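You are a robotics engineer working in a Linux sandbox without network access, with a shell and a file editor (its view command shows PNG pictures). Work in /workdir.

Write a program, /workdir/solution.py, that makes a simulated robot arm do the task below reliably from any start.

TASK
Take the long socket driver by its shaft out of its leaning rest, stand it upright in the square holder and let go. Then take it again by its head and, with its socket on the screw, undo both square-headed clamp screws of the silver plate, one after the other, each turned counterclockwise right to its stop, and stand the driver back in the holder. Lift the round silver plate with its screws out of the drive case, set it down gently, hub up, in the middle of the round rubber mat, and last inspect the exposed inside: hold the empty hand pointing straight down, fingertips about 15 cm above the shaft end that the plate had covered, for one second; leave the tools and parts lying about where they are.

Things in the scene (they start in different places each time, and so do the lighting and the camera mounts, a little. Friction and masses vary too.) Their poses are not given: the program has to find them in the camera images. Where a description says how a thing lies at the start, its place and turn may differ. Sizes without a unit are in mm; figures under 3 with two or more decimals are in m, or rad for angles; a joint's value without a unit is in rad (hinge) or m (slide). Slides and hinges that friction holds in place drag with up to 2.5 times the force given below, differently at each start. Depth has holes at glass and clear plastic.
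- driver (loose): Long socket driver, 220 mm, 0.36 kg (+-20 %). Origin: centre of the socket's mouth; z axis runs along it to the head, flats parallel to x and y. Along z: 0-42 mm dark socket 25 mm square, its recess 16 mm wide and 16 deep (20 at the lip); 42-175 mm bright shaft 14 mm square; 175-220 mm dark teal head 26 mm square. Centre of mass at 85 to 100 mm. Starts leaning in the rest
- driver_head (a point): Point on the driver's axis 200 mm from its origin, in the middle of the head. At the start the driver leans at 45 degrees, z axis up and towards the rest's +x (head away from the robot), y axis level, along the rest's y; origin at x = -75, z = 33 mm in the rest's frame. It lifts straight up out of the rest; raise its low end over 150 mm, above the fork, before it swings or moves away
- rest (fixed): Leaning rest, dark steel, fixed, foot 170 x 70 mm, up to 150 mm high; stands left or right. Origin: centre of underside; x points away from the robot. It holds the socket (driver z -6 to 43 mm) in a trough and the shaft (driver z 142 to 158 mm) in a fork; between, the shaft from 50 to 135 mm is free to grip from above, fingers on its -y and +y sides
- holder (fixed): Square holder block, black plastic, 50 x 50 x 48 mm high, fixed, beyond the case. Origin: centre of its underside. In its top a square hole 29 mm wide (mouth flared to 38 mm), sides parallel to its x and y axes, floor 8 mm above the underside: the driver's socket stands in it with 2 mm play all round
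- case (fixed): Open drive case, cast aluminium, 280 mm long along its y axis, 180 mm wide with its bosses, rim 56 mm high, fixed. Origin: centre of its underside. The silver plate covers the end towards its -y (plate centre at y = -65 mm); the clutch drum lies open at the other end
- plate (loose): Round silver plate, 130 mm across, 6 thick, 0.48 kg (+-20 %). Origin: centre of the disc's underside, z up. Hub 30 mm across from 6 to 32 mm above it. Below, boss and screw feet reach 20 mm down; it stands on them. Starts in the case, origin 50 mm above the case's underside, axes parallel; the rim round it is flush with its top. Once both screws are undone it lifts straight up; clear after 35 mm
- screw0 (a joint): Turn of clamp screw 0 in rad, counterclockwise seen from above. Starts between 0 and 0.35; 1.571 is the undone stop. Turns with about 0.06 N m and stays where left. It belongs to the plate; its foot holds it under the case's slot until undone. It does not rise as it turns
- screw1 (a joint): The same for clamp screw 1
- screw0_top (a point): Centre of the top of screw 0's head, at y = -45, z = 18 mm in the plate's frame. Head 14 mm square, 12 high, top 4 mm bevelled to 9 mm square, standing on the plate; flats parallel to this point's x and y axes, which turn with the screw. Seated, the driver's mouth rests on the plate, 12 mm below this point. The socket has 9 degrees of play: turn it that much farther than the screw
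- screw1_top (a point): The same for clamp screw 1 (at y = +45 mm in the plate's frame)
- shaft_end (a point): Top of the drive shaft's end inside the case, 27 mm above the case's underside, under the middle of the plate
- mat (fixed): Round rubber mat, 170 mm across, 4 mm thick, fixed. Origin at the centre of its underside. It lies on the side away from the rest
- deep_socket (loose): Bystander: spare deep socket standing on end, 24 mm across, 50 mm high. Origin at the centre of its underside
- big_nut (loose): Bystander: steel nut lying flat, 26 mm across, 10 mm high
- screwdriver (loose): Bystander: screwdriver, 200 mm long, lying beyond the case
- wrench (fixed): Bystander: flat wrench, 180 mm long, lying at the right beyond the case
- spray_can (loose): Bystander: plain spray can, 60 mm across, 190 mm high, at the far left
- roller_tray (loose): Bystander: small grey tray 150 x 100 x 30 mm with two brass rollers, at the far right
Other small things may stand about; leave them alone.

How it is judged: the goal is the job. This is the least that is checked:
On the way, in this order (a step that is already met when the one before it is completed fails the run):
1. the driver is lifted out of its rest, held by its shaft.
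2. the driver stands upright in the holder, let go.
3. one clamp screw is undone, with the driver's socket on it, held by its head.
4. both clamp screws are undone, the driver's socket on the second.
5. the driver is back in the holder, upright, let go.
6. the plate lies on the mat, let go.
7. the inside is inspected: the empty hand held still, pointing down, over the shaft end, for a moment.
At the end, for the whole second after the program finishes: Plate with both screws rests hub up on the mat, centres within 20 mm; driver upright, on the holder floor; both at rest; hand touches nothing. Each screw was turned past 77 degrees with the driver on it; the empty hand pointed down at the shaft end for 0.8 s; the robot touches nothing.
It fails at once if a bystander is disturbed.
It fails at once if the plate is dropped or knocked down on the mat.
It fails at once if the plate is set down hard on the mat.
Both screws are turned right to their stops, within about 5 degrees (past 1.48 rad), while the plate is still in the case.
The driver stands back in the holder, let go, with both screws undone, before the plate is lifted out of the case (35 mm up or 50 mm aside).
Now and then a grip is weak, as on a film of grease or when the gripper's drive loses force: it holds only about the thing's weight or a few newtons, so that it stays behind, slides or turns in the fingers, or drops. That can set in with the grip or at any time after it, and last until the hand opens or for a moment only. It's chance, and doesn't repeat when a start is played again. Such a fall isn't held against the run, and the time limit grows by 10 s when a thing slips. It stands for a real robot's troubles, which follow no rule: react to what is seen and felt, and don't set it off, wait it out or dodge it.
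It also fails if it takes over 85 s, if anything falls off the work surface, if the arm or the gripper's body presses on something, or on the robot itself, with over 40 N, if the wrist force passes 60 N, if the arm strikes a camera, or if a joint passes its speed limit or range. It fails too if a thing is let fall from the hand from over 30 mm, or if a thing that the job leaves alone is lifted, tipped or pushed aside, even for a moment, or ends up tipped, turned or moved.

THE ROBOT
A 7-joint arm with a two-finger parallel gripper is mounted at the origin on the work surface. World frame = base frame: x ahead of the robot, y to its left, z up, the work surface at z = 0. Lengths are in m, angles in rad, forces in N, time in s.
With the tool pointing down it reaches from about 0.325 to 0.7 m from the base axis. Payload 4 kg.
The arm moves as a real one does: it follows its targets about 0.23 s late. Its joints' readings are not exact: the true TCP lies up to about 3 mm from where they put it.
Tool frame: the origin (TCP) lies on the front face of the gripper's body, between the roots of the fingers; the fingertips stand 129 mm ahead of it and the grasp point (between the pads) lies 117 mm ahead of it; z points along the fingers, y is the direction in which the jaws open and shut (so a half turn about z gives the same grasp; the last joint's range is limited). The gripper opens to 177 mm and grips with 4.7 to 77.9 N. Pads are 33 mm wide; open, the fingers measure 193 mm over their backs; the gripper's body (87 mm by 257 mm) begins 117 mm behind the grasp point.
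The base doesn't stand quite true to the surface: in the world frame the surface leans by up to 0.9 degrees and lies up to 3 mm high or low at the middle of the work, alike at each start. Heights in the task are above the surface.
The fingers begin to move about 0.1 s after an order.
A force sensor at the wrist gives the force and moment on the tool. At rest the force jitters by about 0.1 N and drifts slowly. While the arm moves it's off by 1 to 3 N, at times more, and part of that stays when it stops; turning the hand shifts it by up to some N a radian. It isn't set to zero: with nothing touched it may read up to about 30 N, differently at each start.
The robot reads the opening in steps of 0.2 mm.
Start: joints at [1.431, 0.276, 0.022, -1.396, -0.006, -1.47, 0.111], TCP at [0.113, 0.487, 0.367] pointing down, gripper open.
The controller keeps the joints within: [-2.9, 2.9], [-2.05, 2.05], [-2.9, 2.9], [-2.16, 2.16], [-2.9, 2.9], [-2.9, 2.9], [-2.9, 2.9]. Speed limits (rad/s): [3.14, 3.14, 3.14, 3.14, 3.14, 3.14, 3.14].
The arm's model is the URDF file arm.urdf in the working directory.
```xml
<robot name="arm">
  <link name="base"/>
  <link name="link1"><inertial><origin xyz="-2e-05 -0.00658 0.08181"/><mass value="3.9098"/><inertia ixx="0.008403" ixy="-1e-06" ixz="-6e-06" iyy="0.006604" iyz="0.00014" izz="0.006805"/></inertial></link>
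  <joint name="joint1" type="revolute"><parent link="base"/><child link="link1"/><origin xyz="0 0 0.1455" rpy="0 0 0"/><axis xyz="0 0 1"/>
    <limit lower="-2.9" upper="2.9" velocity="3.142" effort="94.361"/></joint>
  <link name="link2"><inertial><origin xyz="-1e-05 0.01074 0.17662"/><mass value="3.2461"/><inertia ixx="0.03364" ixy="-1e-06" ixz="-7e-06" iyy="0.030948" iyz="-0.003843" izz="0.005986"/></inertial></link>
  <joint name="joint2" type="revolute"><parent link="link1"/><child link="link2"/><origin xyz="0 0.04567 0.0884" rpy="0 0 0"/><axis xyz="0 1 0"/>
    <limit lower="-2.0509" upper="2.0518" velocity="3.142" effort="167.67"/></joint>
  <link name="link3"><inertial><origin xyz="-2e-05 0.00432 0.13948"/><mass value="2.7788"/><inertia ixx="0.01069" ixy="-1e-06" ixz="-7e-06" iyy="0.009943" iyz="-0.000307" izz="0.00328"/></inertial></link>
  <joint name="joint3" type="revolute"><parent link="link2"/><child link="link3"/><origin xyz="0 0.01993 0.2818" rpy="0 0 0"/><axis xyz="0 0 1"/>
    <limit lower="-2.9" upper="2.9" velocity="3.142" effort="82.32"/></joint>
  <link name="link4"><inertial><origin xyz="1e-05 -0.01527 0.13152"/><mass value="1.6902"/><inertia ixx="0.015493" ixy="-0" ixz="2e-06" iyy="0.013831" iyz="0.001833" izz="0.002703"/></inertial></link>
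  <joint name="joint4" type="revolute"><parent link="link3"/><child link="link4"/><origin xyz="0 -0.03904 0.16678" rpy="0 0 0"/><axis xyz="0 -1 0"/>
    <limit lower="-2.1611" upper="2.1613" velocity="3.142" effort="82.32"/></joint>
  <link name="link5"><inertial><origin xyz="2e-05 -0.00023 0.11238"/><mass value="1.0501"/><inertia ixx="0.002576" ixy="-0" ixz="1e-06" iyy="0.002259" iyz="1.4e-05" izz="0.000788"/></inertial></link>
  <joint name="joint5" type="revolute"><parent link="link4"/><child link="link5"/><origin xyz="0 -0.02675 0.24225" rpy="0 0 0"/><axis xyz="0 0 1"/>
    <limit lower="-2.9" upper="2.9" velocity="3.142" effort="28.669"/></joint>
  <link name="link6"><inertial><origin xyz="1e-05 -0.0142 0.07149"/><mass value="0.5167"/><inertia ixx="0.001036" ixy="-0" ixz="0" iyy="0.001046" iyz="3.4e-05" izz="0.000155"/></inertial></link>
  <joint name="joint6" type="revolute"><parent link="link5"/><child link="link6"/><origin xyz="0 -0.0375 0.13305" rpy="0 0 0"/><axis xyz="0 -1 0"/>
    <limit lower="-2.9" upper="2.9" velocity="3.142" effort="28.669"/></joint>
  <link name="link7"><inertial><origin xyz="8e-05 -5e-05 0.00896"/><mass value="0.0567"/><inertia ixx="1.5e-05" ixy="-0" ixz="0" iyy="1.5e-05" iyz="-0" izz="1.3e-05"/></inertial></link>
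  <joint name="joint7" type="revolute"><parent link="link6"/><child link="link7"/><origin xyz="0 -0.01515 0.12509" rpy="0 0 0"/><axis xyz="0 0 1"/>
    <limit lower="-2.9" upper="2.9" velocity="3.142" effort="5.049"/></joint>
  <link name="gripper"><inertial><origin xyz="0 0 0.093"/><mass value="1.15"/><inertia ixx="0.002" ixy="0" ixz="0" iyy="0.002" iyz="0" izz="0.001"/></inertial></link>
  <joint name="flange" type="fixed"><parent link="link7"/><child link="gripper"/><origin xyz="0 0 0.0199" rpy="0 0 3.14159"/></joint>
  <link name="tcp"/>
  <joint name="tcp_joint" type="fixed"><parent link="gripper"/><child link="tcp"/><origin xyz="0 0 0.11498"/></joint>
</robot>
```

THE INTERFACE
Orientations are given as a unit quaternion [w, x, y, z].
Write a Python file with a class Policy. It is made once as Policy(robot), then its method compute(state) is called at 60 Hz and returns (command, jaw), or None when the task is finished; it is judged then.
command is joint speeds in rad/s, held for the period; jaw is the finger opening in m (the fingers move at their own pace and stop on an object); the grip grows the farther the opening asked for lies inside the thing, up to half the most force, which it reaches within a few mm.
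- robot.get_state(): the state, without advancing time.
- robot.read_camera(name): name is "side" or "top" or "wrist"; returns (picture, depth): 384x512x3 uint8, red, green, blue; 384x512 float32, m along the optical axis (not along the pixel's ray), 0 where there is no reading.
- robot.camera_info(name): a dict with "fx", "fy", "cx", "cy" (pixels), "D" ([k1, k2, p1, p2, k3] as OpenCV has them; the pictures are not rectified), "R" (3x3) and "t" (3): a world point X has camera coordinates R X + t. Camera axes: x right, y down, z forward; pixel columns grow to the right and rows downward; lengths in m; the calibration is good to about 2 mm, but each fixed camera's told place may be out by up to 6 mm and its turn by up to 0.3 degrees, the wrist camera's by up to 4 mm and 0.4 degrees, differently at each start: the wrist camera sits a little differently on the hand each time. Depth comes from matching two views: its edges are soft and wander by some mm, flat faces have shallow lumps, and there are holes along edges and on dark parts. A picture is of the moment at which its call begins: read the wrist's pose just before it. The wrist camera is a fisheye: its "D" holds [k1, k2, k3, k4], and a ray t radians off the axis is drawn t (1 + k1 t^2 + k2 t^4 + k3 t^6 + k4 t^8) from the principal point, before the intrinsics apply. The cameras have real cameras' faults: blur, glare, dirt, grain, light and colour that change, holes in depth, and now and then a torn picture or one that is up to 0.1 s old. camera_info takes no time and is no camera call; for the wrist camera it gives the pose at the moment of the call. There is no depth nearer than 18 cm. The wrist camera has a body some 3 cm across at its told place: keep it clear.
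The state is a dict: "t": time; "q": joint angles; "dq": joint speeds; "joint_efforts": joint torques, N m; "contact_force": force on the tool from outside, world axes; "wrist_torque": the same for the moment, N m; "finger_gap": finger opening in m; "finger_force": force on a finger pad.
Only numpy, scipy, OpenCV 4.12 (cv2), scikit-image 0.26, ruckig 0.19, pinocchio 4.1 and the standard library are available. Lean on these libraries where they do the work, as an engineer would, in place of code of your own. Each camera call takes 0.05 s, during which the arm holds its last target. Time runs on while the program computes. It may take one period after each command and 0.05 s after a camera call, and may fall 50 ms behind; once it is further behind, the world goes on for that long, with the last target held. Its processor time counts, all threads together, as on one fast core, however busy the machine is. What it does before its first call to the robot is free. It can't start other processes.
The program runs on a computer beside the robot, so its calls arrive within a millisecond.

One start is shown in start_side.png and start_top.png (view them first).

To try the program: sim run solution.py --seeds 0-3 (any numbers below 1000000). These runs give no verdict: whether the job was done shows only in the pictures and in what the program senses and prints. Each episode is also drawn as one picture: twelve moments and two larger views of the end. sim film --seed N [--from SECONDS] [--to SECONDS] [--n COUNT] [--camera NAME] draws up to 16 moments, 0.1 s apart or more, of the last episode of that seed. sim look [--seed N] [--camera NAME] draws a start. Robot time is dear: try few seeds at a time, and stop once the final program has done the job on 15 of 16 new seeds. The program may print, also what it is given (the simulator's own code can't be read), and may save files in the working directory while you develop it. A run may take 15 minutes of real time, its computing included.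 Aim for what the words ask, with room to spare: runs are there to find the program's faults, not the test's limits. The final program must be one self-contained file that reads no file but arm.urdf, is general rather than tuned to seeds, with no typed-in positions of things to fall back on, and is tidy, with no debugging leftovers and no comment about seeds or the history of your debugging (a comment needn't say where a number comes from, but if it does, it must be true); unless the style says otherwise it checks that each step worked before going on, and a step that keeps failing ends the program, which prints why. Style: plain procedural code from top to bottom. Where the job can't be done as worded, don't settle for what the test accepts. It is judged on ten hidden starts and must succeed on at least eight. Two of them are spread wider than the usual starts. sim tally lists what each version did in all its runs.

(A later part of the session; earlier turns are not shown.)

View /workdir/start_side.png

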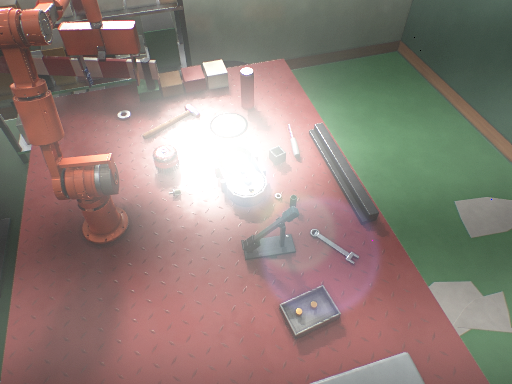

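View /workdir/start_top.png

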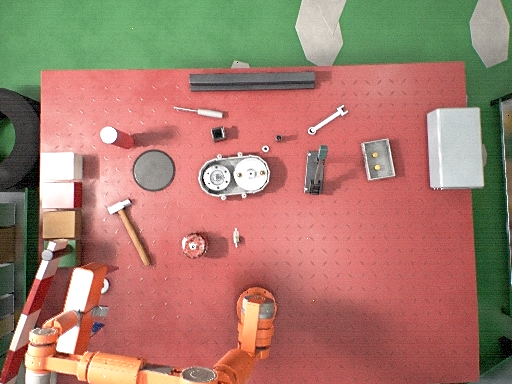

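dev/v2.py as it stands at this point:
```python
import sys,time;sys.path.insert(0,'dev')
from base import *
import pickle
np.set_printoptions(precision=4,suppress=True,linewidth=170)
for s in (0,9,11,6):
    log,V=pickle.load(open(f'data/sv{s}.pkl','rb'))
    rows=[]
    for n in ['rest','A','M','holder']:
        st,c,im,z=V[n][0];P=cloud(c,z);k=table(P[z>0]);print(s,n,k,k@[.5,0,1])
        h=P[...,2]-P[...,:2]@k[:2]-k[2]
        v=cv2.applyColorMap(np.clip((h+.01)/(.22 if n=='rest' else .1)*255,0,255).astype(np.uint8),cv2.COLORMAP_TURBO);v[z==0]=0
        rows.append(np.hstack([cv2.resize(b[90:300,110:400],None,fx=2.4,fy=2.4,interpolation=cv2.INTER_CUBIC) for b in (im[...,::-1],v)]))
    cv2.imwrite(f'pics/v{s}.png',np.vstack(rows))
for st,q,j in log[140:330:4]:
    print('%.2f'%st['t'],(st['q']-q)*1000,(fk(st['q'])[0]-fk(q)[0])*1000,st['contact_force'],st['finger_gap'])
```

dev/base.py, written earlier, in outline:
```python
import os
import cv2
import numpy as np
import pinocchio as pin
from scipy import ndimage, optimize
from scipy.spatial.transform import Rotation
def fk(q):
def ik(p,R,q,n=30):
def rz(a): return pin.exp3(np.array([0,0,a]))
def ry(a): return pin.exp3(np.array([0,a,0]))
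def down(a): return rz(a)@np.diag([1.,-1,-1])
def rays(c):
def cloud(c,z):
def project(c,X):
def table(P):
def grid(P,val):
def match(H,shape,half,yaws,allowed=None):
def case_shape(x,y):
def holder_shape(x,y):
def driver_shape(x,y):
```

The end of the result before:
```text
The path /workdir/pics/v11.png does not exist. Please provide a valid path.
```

```bash
cd /workdir; ls -la data/sv* data/start_0.pkl; xxd data/sv0.pkl | head -3; xxd data/start_0.pkl | head -2; python -c "
import zipfile;print(zipfile.ZipFile('data/sv0.pkl').infolist()[:5])"; df -h .
```

```text
-rw-r--r-- 1 agent agent  8260519 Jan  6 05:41 data/start_0.pkl
-rw-r--r-- 1 agent agent  2054605 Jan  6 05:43 data/sv0.pkl
-rw-r--r-- 1 agent agent 15498196 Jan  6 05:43 data/sv11.pkl
-rw-r--r-- 1 agent agent 15498196 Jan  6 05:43 data/sv6.pkl
-rw-r--r-- 1 agent agent  1931853 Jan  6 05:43 data/sv9.pkl
Filesystem      Size  Used Avail Use% Mounted on
/dev/vda        252G  2.2G   79G   3% /
bash: xxd: command not found
bash: xxd: command not found
Traceback (most recent call last):
  File "<string>", line 2, in <module>
    import zipfile;print(zipfile.ZipFile('data/sv0.pkl').infolist()[:5])
                         ~~~~~~~~~~~~~~~^^^^^^^^^^^^^^^^
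zipfile.BadZipFile: File is not a zip file
```

```bash
cd /workdir; rm data/sv0.pkl data/sv9.pkl; cat > dev/run.py <<'E'
import sys,subprocess,re,os
out=subprocess.run(['sim','run',sys.argv[1],'--seeds',sys.argv[2]],capture_output=True,text=True);o=out.stdout+out.stderr
for l in o.splitlines():
    m=re.match(r'seed (\d+):',l)
    if m: seed=m[1]
    if l.strip().endswith('.pkl'): os.rename(l.strip(),f'/workdir/data/{sys.argv[3]}{seed}.pkl');continue
    print(l)
E
sed -i 's/(0,9,11,6)/(11,6)/' dev/v2.py; python dev/v2.py
```

View /workdir/pics/v6.png

View /workdir/pics/v11.png

```text
11 rest [ 0.0078 -0.0029 -0.0063] -0.0024597851655456956
11 A [ 0.0176  0.0031 -0.0124] -0.0036362909171602942
11 M [ 0.0083 -0.0012 -0.008 ] -0.003873928647479337
11 holder [ 0.0094 -0.0001 -0.0077] -0.003056317459275112
6 rest [ 0.012   0.0088 -0.0024] 0.0036506960157044166
6 A [ 0.0102  0.0047 -0.0036] 0.0014488572225600975
6 M [ 0.0087  0.0078 -0.0027] 0.0016403500517228834
6 holder [ 0.0082  0.0078 -0.0028] 0.0013535580562328811
2.58 [ 33.2427 -59.9044  -3.5673 -88.3376  -0.3856  30.644  -28.4062] [-16.5168  22.4591   2.1736] [-6.5424 18.8472  4.2856] 0.09996
2.64 [ 22.508  -43.7943  -3.5524 -64.2011  -0.7601  22.5677 -20.7759] [-12.214   14.9022   1.9979] [-7.6546 19.5314  2.5822] 0.09996
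2.71 [ 14.1681 -30.4063  -3.5444 -43.7078  -1.0514  15.4286 -14.3893] [-8.7235  8.8393  1.8875] [-7.7638 20.2619  0.8611] 0.09996
2.77 [  8.6507 -20.219   -3.5296 -27.9767  -1.3583   9.3366  -9.75  ] [-6.1866  4.6643  1.8032] [-8.0928 19.0325  2.997 ] 0.09996
2.84 [  5.5603 -13.0978  -3.5174 -17.3404  -1.4568   5.1666  -6.7346] [-4.3787  2.229   1.5784] [-8.4914 19.5894  2.5373] 0.09996
2.91 [  3.9638  -8.3849  -3.5063 -10.5694  -1.543    2.4742  -4.8702] [-3.1764  0.8774  1.319 ] [-8.8328 20.1478  1.956 ] 0.09996
2.98 [ 3.2028 -5.3479 -3.4969 -6.3866 -1.6182  0.7855 -3.7555] [-2.4001  0.1625  1.0805] [-8.717  20.0195  2.2309] 0.09996
3.04 [ 2.8569 -3.3983 -3.4969 -3.8302 -1.6999 -0.2471 -3.1034] [-1.906  -0.2239  0.8795] [-8.5631 20.4758  2.3545] 0.09996
3.11 [ 2.7103 -2.1596 -3.4891 -2.2965 -1.7765 -0.8786 -2.7214] [-1.6014 -0.4271  0.718 ] [-8.3615 20.2974  2.4513] 0.09996
3.17 [ 2.6642 -1.3683 -3.4929 -1.3597 -1.8439 -1.2684 -2.5061] [-1.4114 -0.538   0.5999] [-8.3227 20.4651  2.5129] 0.09996
3.24 [ 2.7314 -0.8692 -3.497  -0.7898 -1.8915 -1.5039 -2.3815] [-1.2763 -0.5554  0.5177] [-8.4218 20.3094  2.5444] 0.09996
3.31 [ 2.9223 -0.5549 -3.4862 -0.4493 -1.9291 -1.6505 -2.3138] [-1.1638 -0.4776  0.4588] [-8.354  20.2667  2.3574] 0.09996
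3.38 [ 3.2276 -0.3479 -3.4973 -0.2329 -1.9499 -1.7484 -2.2715] [-1.0595 -0.3314  0.4178] [-8.473  20.1996  2.4448] 0.09996
3.44 [ 3.6598 -0.217  -3.4925 -0.094  -1.9663 -1.81   -2.2291] [-0.9405 -0.1002  0.3922] [-8.2363 20.4118  2.5834] 0.09996
3.61 [ 4.2773  0.5367 -3.4617  1.0595 -1.979  -2.2476  0.2286] [-0.54    0.1812  0.3723] [-8.3824 20.2338  2.6386] 0.09996
3.67 [ 1.3141  3.3467 -3.502   5.5133 -2.0763 -3.9036 11.1902] [-0.1317 -1.8373  0.3686] [-8.5929 20.187   1.8762] 0.09996
3.74 [-3.7857  9.477  -3.5016 15.2488 -2.2122 -7.5045 34.8312] [ 1.1053 -5.396   0.3693] [-8.3293 19.99    2.1684] 0.09996
3.81 [-11.7938  19.5583  -3.4645  31.1562  -2.4271 -13.3349  68.586 ] [  3.2967 -10.9808   0.3617] [-8.4125 20.1353  2.6239] 0.09996
3.88 [-23.4424  32.5834  -3.4801  48.834   -2.7559 -20.815  112.9456] [  4.9941 -18.6211  -0.6437] [-8.267  20.1784  2.0672] 0.09996
3.94 [-38.0103  45.4612  -3.8359  66.5478  -3.5873 -27.1054 165.0309] [  6.7529 -28.192   -1.3566] [-7.6574 19.092   1.2554] 0.09996
4.01 [-50.4177  57.511   -3.8546  84.3184  -4.3021 -32.9665 218.0204] [  9.6996 -36.1517  -1.3948] [-8.041  20.1116  1.8899] 0.09996
4.08 [-63.2936  68.3165  -3.9098  99.8894  -4.8911 -37.7447 269.9099] [ 12.7025 -43.9129  -1.3221] [-9.7297 18.5085  2.4867] 0.09996
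4.14 [-76.0094  77.081   -3.904  111.957   -5.4652 -40.9986 317.1625] [ 15.5907 -50.9902  -1.1795] [-7.3659 19.676   1.5166] 0.09996
4.21 [-87.9865  83.208   -3.905  119.748   -6.0627 -42.5497 356.8351] [ 18.1629 -57.0589  -0.964 ] [-8.7802 20.1082  3.142 ] 0.09996
4.28 [-98.5117  86.4056  -3.9111 122.9579  -6.6399 -42.4038 386.6448] [ 20.2843 -61.7518  -0.7159] [-6.4248 21.9312  2.9171] 0.09996
4.34 [-106.928    86.6135   -3.9072  121.7403   -7.1845  -40.7929  405.0342] [ 21.823  -64.8282  -0.4515] [-6.8368 22.5919  2.282 ] 0.09996
4.41 [-112.5826   84.0152   -3.9166  116.5973   -7.6482  -38.0334  411.1553] [ 22.6905 -66.1299  -0.1914] [-9.3209 22.1725  1.5128] 0.09996
4.47 [-114.9419   78.993    -3.8991  108.2572   -7.375   -34.4969  404.9118] [ 22.856  -65.3452   0.0027] [-8.159  20.1614  1.9044] 0.09996
4.54 [-113.4154   72.0609   -3.9071   97.5555   -7.189   -30.5437  386.4189] [ 22.2664 -62.7325   0.1561] [-10.5834  20.0139   3.2654] 0.09996
4.61 [-107.1047   63.7885   -3.919    85.3944   -6.9882  -26.4732  354.8545] [ 21.0225 -57.9844   0.271 ] [-8.8382 20.4025  3.4679] 0.09996
4.67 [-96.0094  54.7084  -3.6858  72.5936  -6.1672 -22.4722 310.1433] [ 19.2092 -50.9026   0.3357] [-8.6043 22.527   4.4743] 0.09996
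4.74 [-84.4467  45.4303  -3.912   59.7747  -6.1218 -18.8967 264.4934] [ 16.5516 -44.5822   0.3923] [-8.2247 21.3563  3.3352] 0.09996
4.81 [-70.1464  36.4016  -3.8865  47.5671  -5.9974 -15.5512 214.9987] [ 13.6554 -37.1723   0.413 ] [-6.8566 21.5909  2.7011] 0.09996
4.88 [-54.6911  27.9962  -3.8704  36.3861  -5.7239 -12.6821 163.9994] [ 10.586  -29.48     0.4094] [-6.9886 21.52    1.5345] 0.09996
4.94 [-39.4189  20.567   -3.873   26.5936  -5.5362 -10.2704 115.3628] [  7.6093 -22.1382   0.3911] [-8.2198 22.8963  2.1188] 0.09996
5.01 [-25.966   14.4852  -3.8804  18.6178  -5.3937  -8.3452  73.3246] [  5.0193 -15.796    0.3642] [-7.1468 21.4939  2.7132] 0.09996
5.08 [-15.9667  10.0969  -3.8978  13.2747  -5.3321  -7.3843  42.2542] [  3.097  -11.1524   0.4893] [-8.019  20.8739  2.3177] 0.09996
5.14 [ -9.4793   6.8874  -3.9107  13.337   -5.3391 -10.5688  22.4412] [ 1.8723 -8.182   2.057 ] [-8.2204 20.9094  1.6699] 0.09996
5.21 [ -5.3285   3.5669  -3.9264  20.2728  -4.5227 -20.3433  11.1775] [ 1.0362 -6.0063  6.1861] [-8.9693 20.9924  2.1713] 0.09996
5.28 [ -2.6724  -0.3483  -3.94    33.895   -3.8527 -37.2121   4.6066] [ 0.4861 -4.59   13.0805] [-8.3335 21.2781  2.1424] 0.09996
5.34 [ -0.9612  -5.0634  -3.9386  51.746   -3.2982 -59.069    0.8624] [ 0.1665 -3.6511 21.8963] [-7.8829 21.1796  1.6857] 0.09996
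5.41 [  0.1133 -11.1438  -3.9445  70.2536  -2.7535 -82.7402  -1.24  ] [-0.0538 -3.0236 31.536 ] [-7.8282 20.8996  2.5207] 0.09996
5.47 [   0.8185  -19.431    -3.9509   86.4221   -2.2958 -104.9996   -2.4823] [-0.1239 -2.5933 41.2639] [-7.3017 20.326   3.7173] 0.09996
5.54 [   1.2241  -27.6522   -3.9563   98.0989   -1.9527 -123.0577   -3.5319] [ 0.0413 -2.3207 49.1922] [-8.0548 20.4138  5.9708] 0.09996
5.61 [   1.4005  -34.2105   -3.9534  103.1701   -1.5359 -134.3239   -4.2142] [ 0.1923 -2.1238 53.7993] [-9.0248 21.1703  3.9446] 0.09996
5.67 [   1.4674  -38.8359   -3.9501  101.5476   -1.1037 -137.3899   -4.652 ] [ 0.3626 -1.9577 55.0031] [-8.1983 21.4962  4.7369] 0.09996
5.74 [   1.489   -40.7456   -3.9461   93.7679   -0.6965 -131.8263   -5.0163] [ 0.4605 -1.809  52.7267] [-9.4472 21.523   3.4916] 0.09996
5.81 [   1.4949  -39.3767   -3.9359   81.1095   -0.3524 -118.2405   -5.3079] [ 0.4486 -1.6716 47.2585] [-10.1312  21.134    3.7696] 0.09996
```

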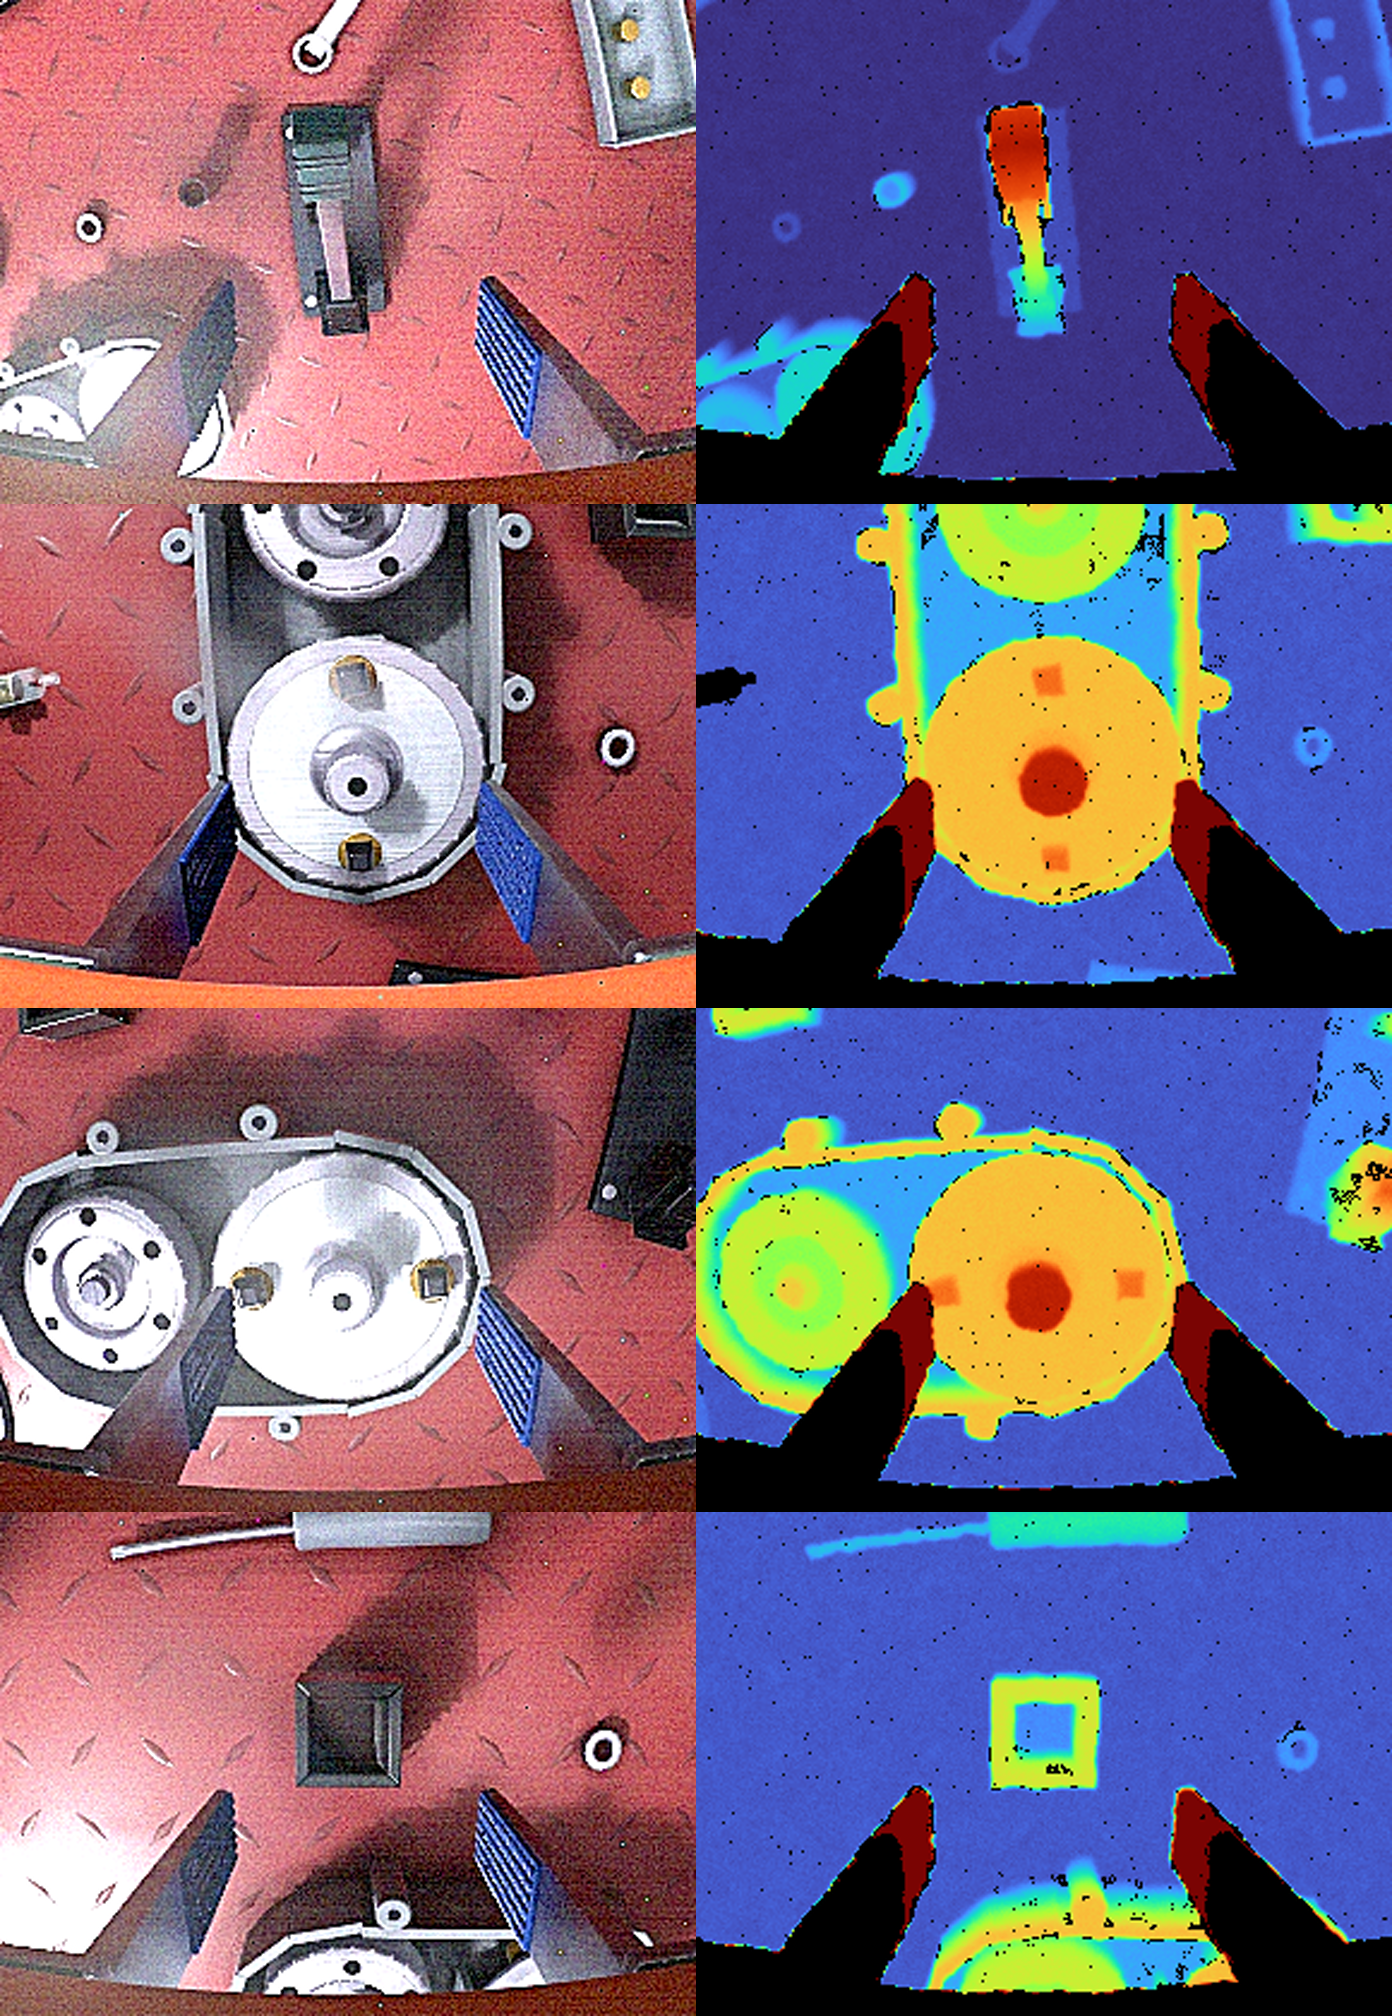

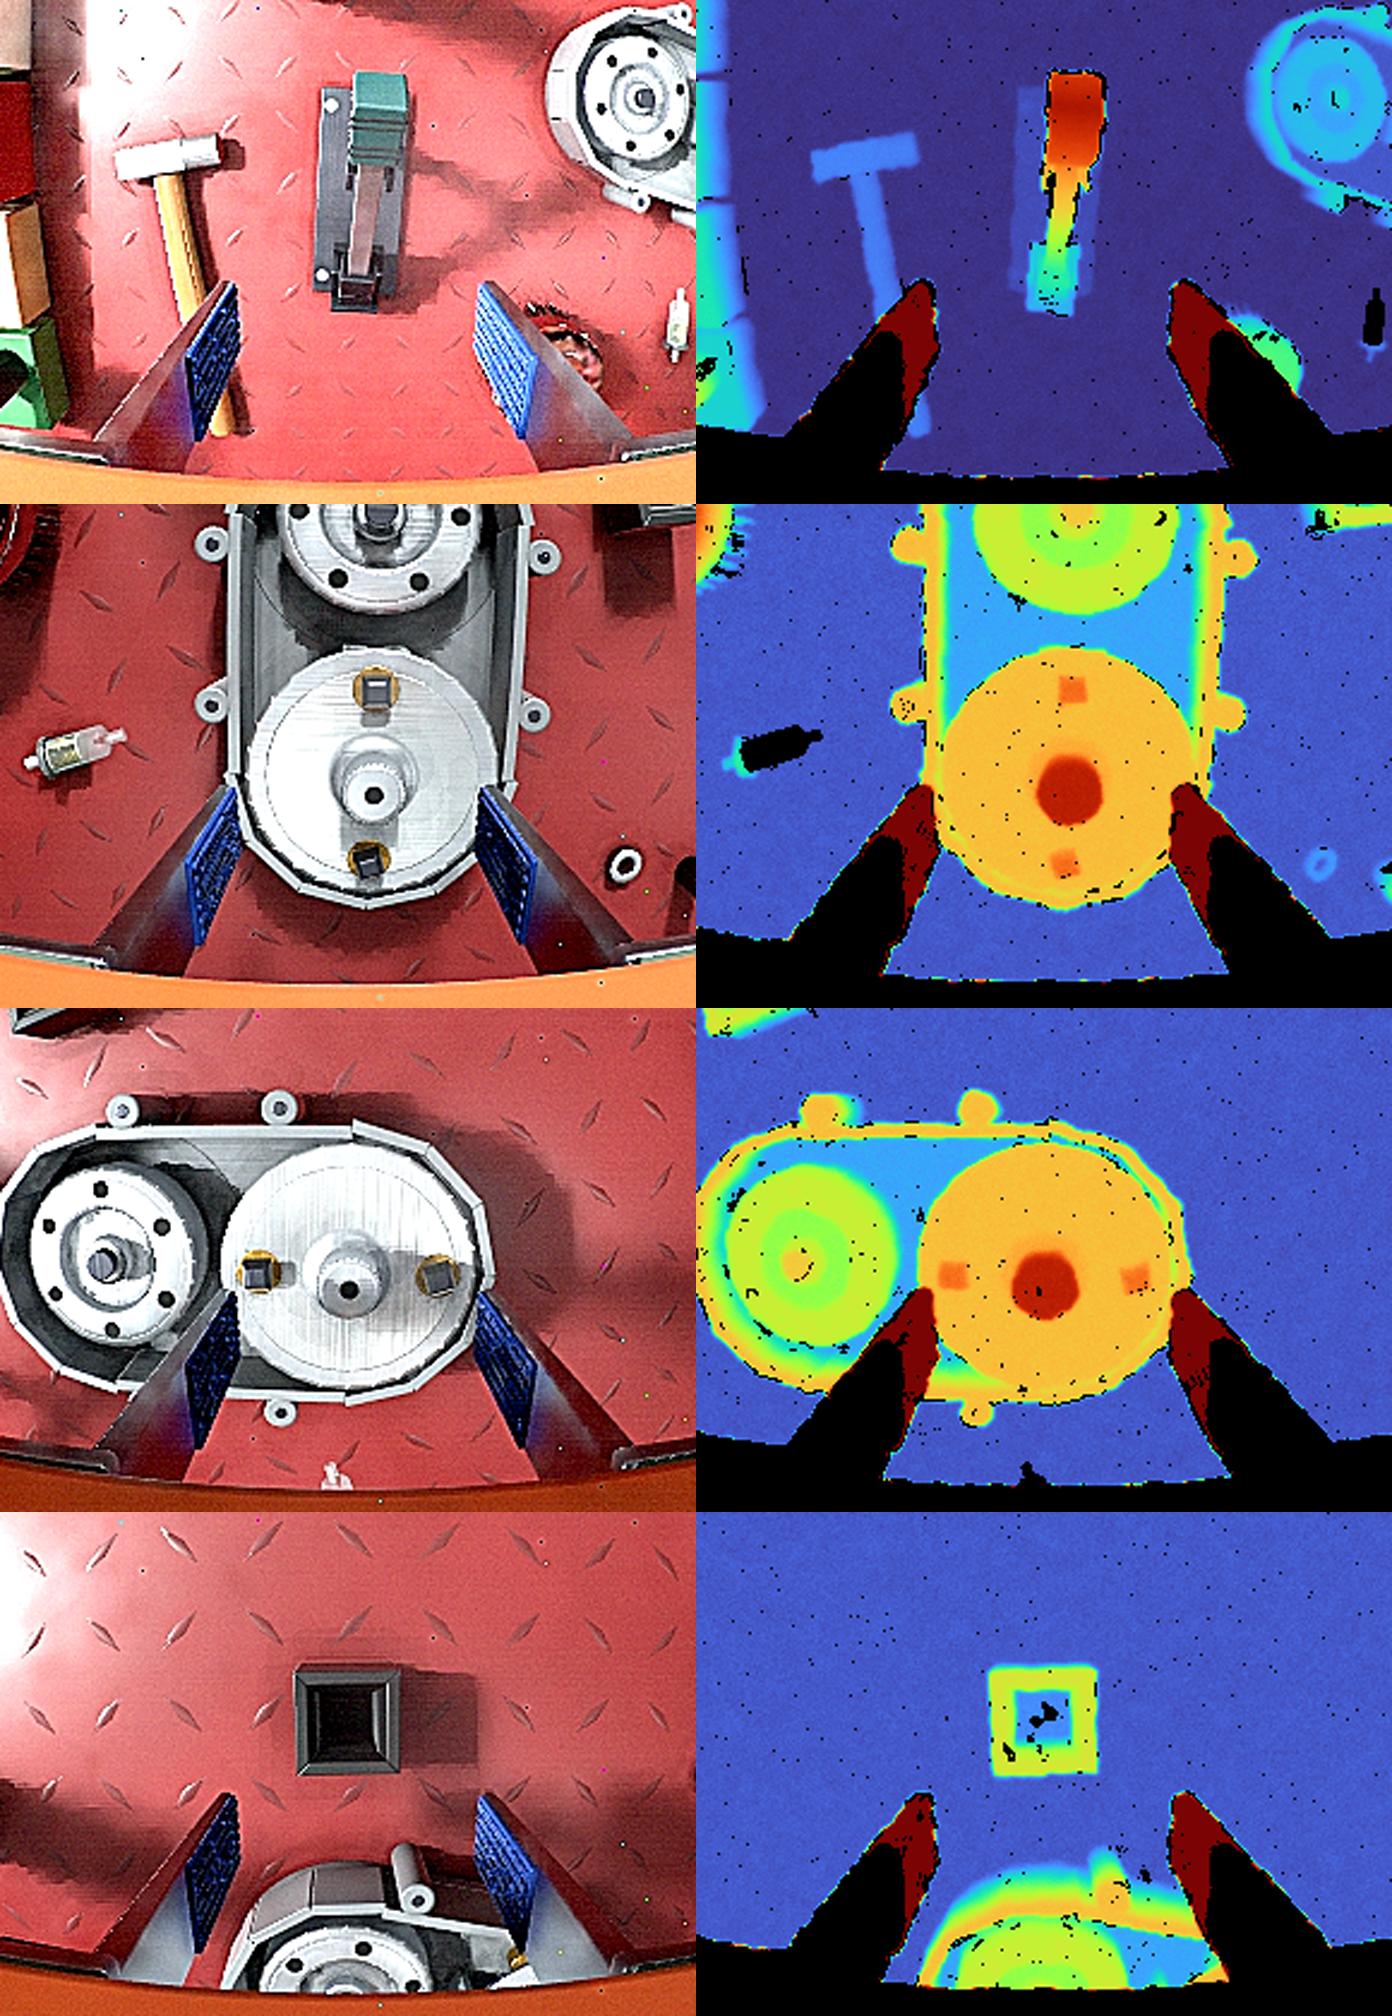

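```bash
cd /workdir; cat > dev/t2.py <<'E'
import sys,time;sys.path.insert(0,'dev')
from base import *
import pickle
from scipy.signal import lfilter
np.set_printoptions(precision=4,suppress=True,linewidth=170)
for s in (11,6):
    log,V=pickle.load(open(f'data/sv{s}.pkl','rb'))
    for n in ['rest','A','M','B','holder']:
        st,c,im,z=V[n][0];p,R=fk(st['q']);cp=-c['R'].T@c['t']
        i=np.argmin([abs(l[0]['t']-st['t']) for l in log])
        print(s,n,R.T@(cp-p),pin.log3(R.T@c['R'].T),(st['q']-log[i][1])*1000,st['contact_force'],st['wrist_torque'])
    t=np.array([l[0]['t'] for l in log]);Q=np.array([l[0]['q'] for l in log]);C=np.array([l[1] for l in log])
    tt=np.arange(t[0],t[-1],.002)
    for j in (0,1,3,5,6):
        u=np.interp(tt,t+DT,C[:,j])
        def f(x):
            y=np.interp(tt-x[0],tt,u)-u[0]
            for T in x[1:3]:
                a=np.exp(-.002/abs(T));y=lfilter([1-a],[1,-a],y)
            return np.interp(t,tt,y)+u[0]+x[3]-Q[:,j]
        r=optimize.least_squares(f,[.05,.14,.03,0]);print(j,r.x,r.fun.std(),abs(r.fun).max())
    print([ (round(l[0]['t'],2),l[0]['finger_gap']) for l in log[:70:5]])
    print((Q[:30:3]-C[:30:3])*1000)
E
python dev/t2.py
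```

```text
11 rest [ 0.0829 -0.0038 -0.2115] [-0.1935 -0.1919  1.563 ] [ 2.1736 -0.048  -3.56    0.1038 -2.0022 -1.9229 -2.153 ] [-12.779    8.0063  -9.1405] [-0.0708  0.0685  0.1188]
11 A [ 0.0829 -0.0038 -0.2115] [-0.1935 -0.1919  1.563 ] [ 2.0231 -0.202  -3.0523  0.2877 -1.9055 -2.0486 -2.5225] [-12.545    7.9899  -8.9489] [-0.122  -0.0423  0.1341]
11 M [ 0.0829 -0.0038 -0.2115] [-0.1935 -0.1919  1.563 ] [ 2.0239 -0.0373 -3.4116  0.137  -2.0143 -1.9195 -1.4207] [-12.657    7.9555  -9.1794] [-0.0438  0.0646  0.0911]
11 B [ 0.0829 -0.0038 -0.2115] [-0.1935 -0.1919  1.563 ] [ 2.0076 -0.0443 -3.4094  0.1237 -2.0175 -1.9183 -2.5512] [-12.2414   8.4519  -9.0625] [ 0.0558 -0.0171 -0.1188]
11 holder [ 0.0829 -0.0038 -0.2115] [-0.1935 -0.1919  1.563 ] [ 1.0671 -0.1909 -3.9542 -0.3725 -2.1326 -1.583  -2.9456] [-12.9648   8.1665  -9.3052] [-0.0496  0.0601  0.1258]
0 [0.0975 0.124  0.0001 0.0019] 0.0009568123004772719 0.004155162665001072
1 [ 0.0898  0.1359  0.     -0.    ] 0.0019767444514221274 0.0048251521570608635
3 [0.084  0.1441 0.0002 0.    ] 0.0014179684953528461 0.0034860275352777137
5 [ 0.0603  0.1475  0.0177 -0.0019] 0.0013544759310316205 0.0033923732330871648
6 [ 0.0375  0.0901  0.0901 -0.0034] 0.002813772323212148 0.008836619551007896
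[(0.0, 0.17748), (0.33, 0.17748), (0.42, 0.170544), (0.5, 0.155652), (0.58, 0.139332), (0.67, 0.122808), (0.75, 0.106692), (0.83, 0.101184), (0.92, 0.100164), (1.0, 0.09996), (1.08, 0.09996), (1.17, 0.09996), (1.25, 0.09996), (1.33, 0.09996)]
[[  0.0016   0.0002   0.       0.0002   0.      -0.0001  -0.0024]
 [  0.1289  -0.0235   0.0307   0.1156   0.0184  -0.002   -0.1495]
 [  0.5233   0.02     0.0211   0.1862   0.0064  -0.0188  -0.7585]
 [  1.4827   0.1333   0.0358   0.3239   0.0266  -0.0531  -2.151 ]
 [  3.0849   0.3123   0.0217   0.5703   0.0167  -0.1117  -4.5736]
 [  5.5673   0.5787   0.0339   0.9317   0.0377  -0.2031  -8.2485]
 [  8.9978   0.9447   0.0334   1.4185   0.0396  -0.312  -13.1367]
 [ 13.0622   1.2419   0.0515   2.035    0.0784  -0.4572 -18.3062]
 [ 17.5591   1.5311  -0.326    2.7443   0.0955  -0.6321 -24.2705]
 [ 22.3326   1.8348  -0.8737   3.5595  -0.0026  -0.816  -30.896 ]]
6 rest [ 0.0829 -0.0038 -0.2115] [-0.1935 -0.1919  1.563 ] [ 3.6598 -0.217  -3.4925 -0.094  -1.9663 -1.81   -2.2291] [-8.2363 20.4118  2.5834] [ 0.5427  0.329  -0.7761]
6 A [ 0.0829 -0.0038 -0.2115] [-0.1935 -0.1919  1.563 ] [ 2.1099 -0.2056 -3.9151  0.2669 -1.8764 -2.0292 -2.4484] [-8.6528 21.1055  2.3851] [0.5741 0.205  0.3215]
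6 M [ 0.0829 -0.0038 -0.2115] [-0.1935 -0.1919  1.563 ] [ 2.0295 -0.0329 -3.4511  0.1268 -2.0104 -1.9193 -1.4188] [-8.3503 20.3734  2.5387] [ 0.5356  0.2995 -0.7167]
6 B [ 0.0829 -0.0038 -0.2115] [-0.1935 -0.1919  1.563 ] [ 2.0179 -0.039  -3.453   0.1202 -2.008  -1.918  -2.5544] [-8.9577 20.048   2.5596] [ 0.6476  0.3579 -0.2929]
6 holder [ 0.0829 -0.0038 -0.2115] [-0.1935 -0.1919  1.563 ] [ 1.6577 -0.1789 -2.8774 -0.3374 -2.0272 -1.6022 -2.9393] [-8.2768 20.0671  2.5427] [ 0.5298  0.3109 -0.6773]
0 [0.0426 0.0893 0.0893 0.0012] 0.0015228141073654268 0.004893671577308023
1 [ 0.0911  0.1349  0.0001 -0.0002] 0.0020290182127733246 0.004357814008927999
3 [ 0.0847  0.1416  0.0001 -0.0001] 0.0011693263503189985 0.003674107411790528
5 [ 0.0682  0.1493  0.0102 -0.0017] 0.0014331149792613548 0.00400190297838976
6 [ 0.0382  0.09    0.09   -0.003 ] 0.0026200109621723456 0.008215321445222745
[(0.0, 0.17748), (0.33, 0.17748), (0.41, 0.170544), (0.49, 0.155652), (0.57, 0.139332), (0.66, 0.122808), (0.74, 0.106692), (0.82, 0.101184), (0.91, 0.100164), (0.99, 0.09996), (1.07, 0.09996), (1.16, 0.09996), (1.24, 0.09996), (1.32, 0.09996)]
[[  0.0032   0.0038   0.       0.0051  -0.0001  -0.0013  -0.002 ]
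 [  0.2269   0.2054   0.016    0.403    0.0147  -0.0784  -0.1216]
 [  1.0715   1.1947   0.0237   1.7363  -0.0095  -0.4081  -0.6329]
 [  2.9898   3.3959   0.0295   4.7141  -0.0573  -1.1425  -1.7766]
 [  6.3152   7.0669   0.0202   9.8842  -0.1537  -2.4113  -3.7667]
 [ 11.4432  12.2895   0.0426  17.6587  -0.2815  -4.2867  -6.7402]
 [ 18.0519  18.9733   0.0748  28.2723  -0.4596  -6.7654 -10.7771]
 [ 25.9584  26.7341  -0.0157  39.4433  -0.7062  -9.9234 -14.9933]
 [ 35.6901  35.7538  -0.5207  50.4171  -1.0169 -13.0356 -19.1657]
 [ 47.1636  45.5581  -1.0469  61.8745  -1.3938 -15.354  -23.4009]]
```

```bash
cd /workdir; cat > dev/t3.py <<'E'
import sys,time;sys.path.insert(0,'dev')
from base import *
import pickle
np.set_printoptions(precision=2,suppress=True,linewidth=170)
rows=[]
for s in (11,6):
    log,V=pickle.load(open(f'data/sv{s}.pkl','rb'));k0,pl,ho,dr=V['coarse']
    for n in 'AMB':
      row=[]
      for st,c,im,z in V[n]:
        P=cloud(c,z);k=table(P[z>0]);h=(P[...,2]-P[...,:2]@k[:2]-k[2]).astype(np.float32)
        idx=ndimage.distance_transform_edt(z==0,return_distances=False,return_indices=True);h=h[tuple(idx)]
        def ortho(ctr,h0,half,img):
            g=np.mgrid[-half:half:.0005,-half:half:.0005].transpose(1,2,0)+ctr
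            uv=project(c,np.dstack([g,g@k[:2]+k[2]+h0])).astype(np.float32)
            return g,cv2.remap(img,uv[...,0],uv[...,1],cv2.INTER_LINEAR)
        g,H=ortho(pl[1],.082,.025,h);w=(H>.069)&(H<.09);hub=g[w].mean(0);top=np.median(H[w]);out=[hub*1000,top*1000,np.sqrt(w.sum()/np.pi)]
        g,H=ortho(hub,.056,.04,h);base=np.median(H[(H>.05)&(H<.06)]);out.append(base*1000);S=[]
        for sg in (-1,1):
            ctr=hub+sg*.045*np.array([-np.sin(pl[2]),np.cos(pl[2])])
            for it in range(2):
                g,H=ortho(ctr,.063,.015,h);w=np.clip((H-base-.003)/.004,0,1)*(H<.075);ctr=(g*w[...,None]).sum((0,1))/w.sum()
            d=(g-ctr)@[1,1j];a=np.degrees(np.angle(-(w*d**4/(abs(d)**2+1e-9)).sum())/4);out+=[ctr*1000,a,np.sqrt(w.sum())/2];S.append(ctr)
            row.append(cv2.resize(cv2.applyColorMap(np.clip((H-.053)/.018*255,0,255).astype(np.uint8),cv2.COLORMAP_TURBO),(180,180)))
            row.append(cv2.resize(ortho(ctr,.063,.015,im)[1][...,::-1],(180,180)))
        e=S[1]-S[0]
        print(s,n,*[np.round(o,1) for o in out],'|',np.linalg.norm(e).round(4),np.degrees(np.arctan2(-e[0],e[1])).round(1),(np.mean(S,0)-hub)*1000)
      rows.append(np.hstack(row))
cv2.imwrite('pics/v.png',np.vstack(rows))
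E
python dev/t3.py
```

View /workdir/pics/v.png

```text
11 A [449.5  34. ] 81.6 32.0 56.3 [439.2 -11.1] 4.2 14.5 [460.   76.6] -9.0 13.0 | 0.0901 -13.3 [ 0.13 -1.22]
11 A [449.5  34.1] 81.6 31.8 56.4 [438.9 -11.4] 6.5 14.4 [459.8  76.5] -8.0 13.1 | 0.0903 -13.4 [-0.18 -1.55]
11 M [445.5  34.5] 81.5 31.4 56.2 [433.6  -9.1] 2.2 13.8 [453.5  79.5] -9.7 14.8 | 0.0909 -12.7 [-1.95  0.72]
11 M [445.1  34.4] 81.6 31.3 56.2 [433.2  -9.1] 2.8 13.7 [454.1  79.4] -11.8 14.5 | 0.0909 -13.3 [-1.5   0.79]
11 B [445.7  38.7] 81.7 31.7 56.3 [435.6  -3.1] 0.2 13.4 [457.4  84.2] -5.7 14.5 | 0.09 -14.1 [0.83 1.91]
11 B [445.7  38.5] 81.6 31.5 56.3 [435.5  -3.1] 0.4 13.4 [457.4  84.2] -5.6 14.1 | 0.0899 -14.1 [0.73 2.  ]
6 A [482.3  17.3] 81.5 31.2 56.4 [479.6 -28.8] -1.5 13.7 [484.9  60.4] 2.9 13.7 | 0.0894 -3.4 [-0.07 -1.46]
6 A [482.3  17.2] 81.6 31.2 56.4 [479.7 -28.9] -1.0 14.2 [484.9  60.2] 3.1 14.0 | 0.0893 -3.3 [-0.   -1.54]
6 M [482.1  14.7] 81.3 31.0 56.1 [477.9 -29.8] -3.9 13.9 [483.2  60.6] 10.6 14.4 | 0.0905 -3.4 [-1.61  0.66]
6 M [482.3  15. ] 81.3 31.0 56.1 [477.4 -29.6] -3.7 14.4 [482.9  60.8] 9.8 14.7 | 0.0905 -3.5 [-2.11  0.63]
6 B [479.  15.] 81.7 31.7 56.3 [476.8 -27.5] -2.6 13.2 [482.2  62.3] 8.1 14.9 | 0.09 -3.4 [0.5  2.34]
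6 B [478.9  15.2] 81.5 31.6 56.3 [477.3 -27.7] -0.0 13.5 [482.1  62.3] 12.3 14.7 | 0.0901 -3.1 [0.78 2.13]
```

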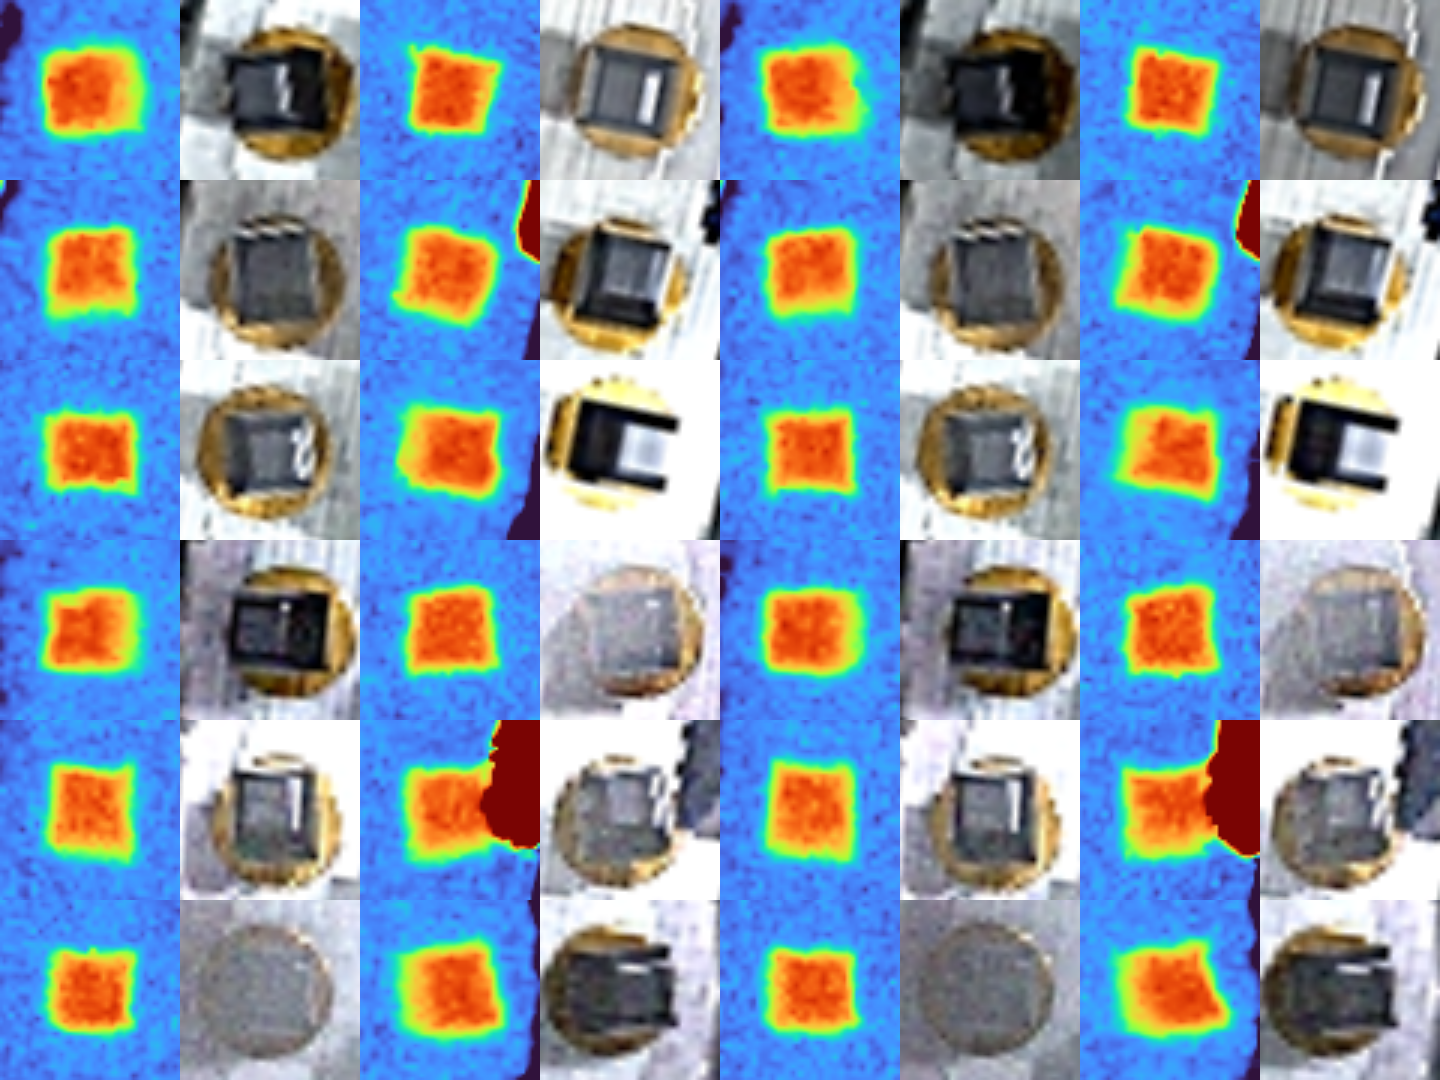

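```bash
cd /workdir; cat > dev/t4.py <<'E'
import sys,time;sys.path.insert(0,'dev')
from base import *
import pickle
np.set_printoptions(precision=2,suppress=True,linewidth=170)
rows=[]
for s in (11,6):
    log,V=pickle.load(open(f'data/sv{s}.pkl','rb'));k0,pl,ho,dr=V['coarse']
    im=np.zeros((400,1600,3),np.uint8)
    for n,col in (('rest',(0,255,0)),('A',(0,0,255)),('holder',(255,255,0))):
      for st,c,_,z in V[n]:
        p,R=fk(st['q']);P=((cloud(c,z)[z>0]-p)@R)*1000
        P=P[(abs(P[:,0])<30)&(abs(abs(P[:,1])-55)<20)&(P[:,2]<25)&(P[:,2]>-50)]
        for i,sg in enumerate((-1,1)):
            F=P[P[:,1]*sg>0]
            for f in F:
                im[int(260+f[2]*5),int(200+400*i+f[0]*5)]=col
                im[int(260+f[2]*5),int(1000+400*i+(f[1]-sg*50)*5)]=col
    for i in range(4):
        im[320,::4]=255; im[::4,200+400*i]=255
    for i in range(2):
        for d in (-82,82): im[::4,200+400*i+d]=255
    rows.append(cv2.dilate(im,np.ones((2,2))))
cv2.imwrite('pics/v.png',np.vstack(rows))
E
python dev/t4.py
```

View /workdir/pics/v.png

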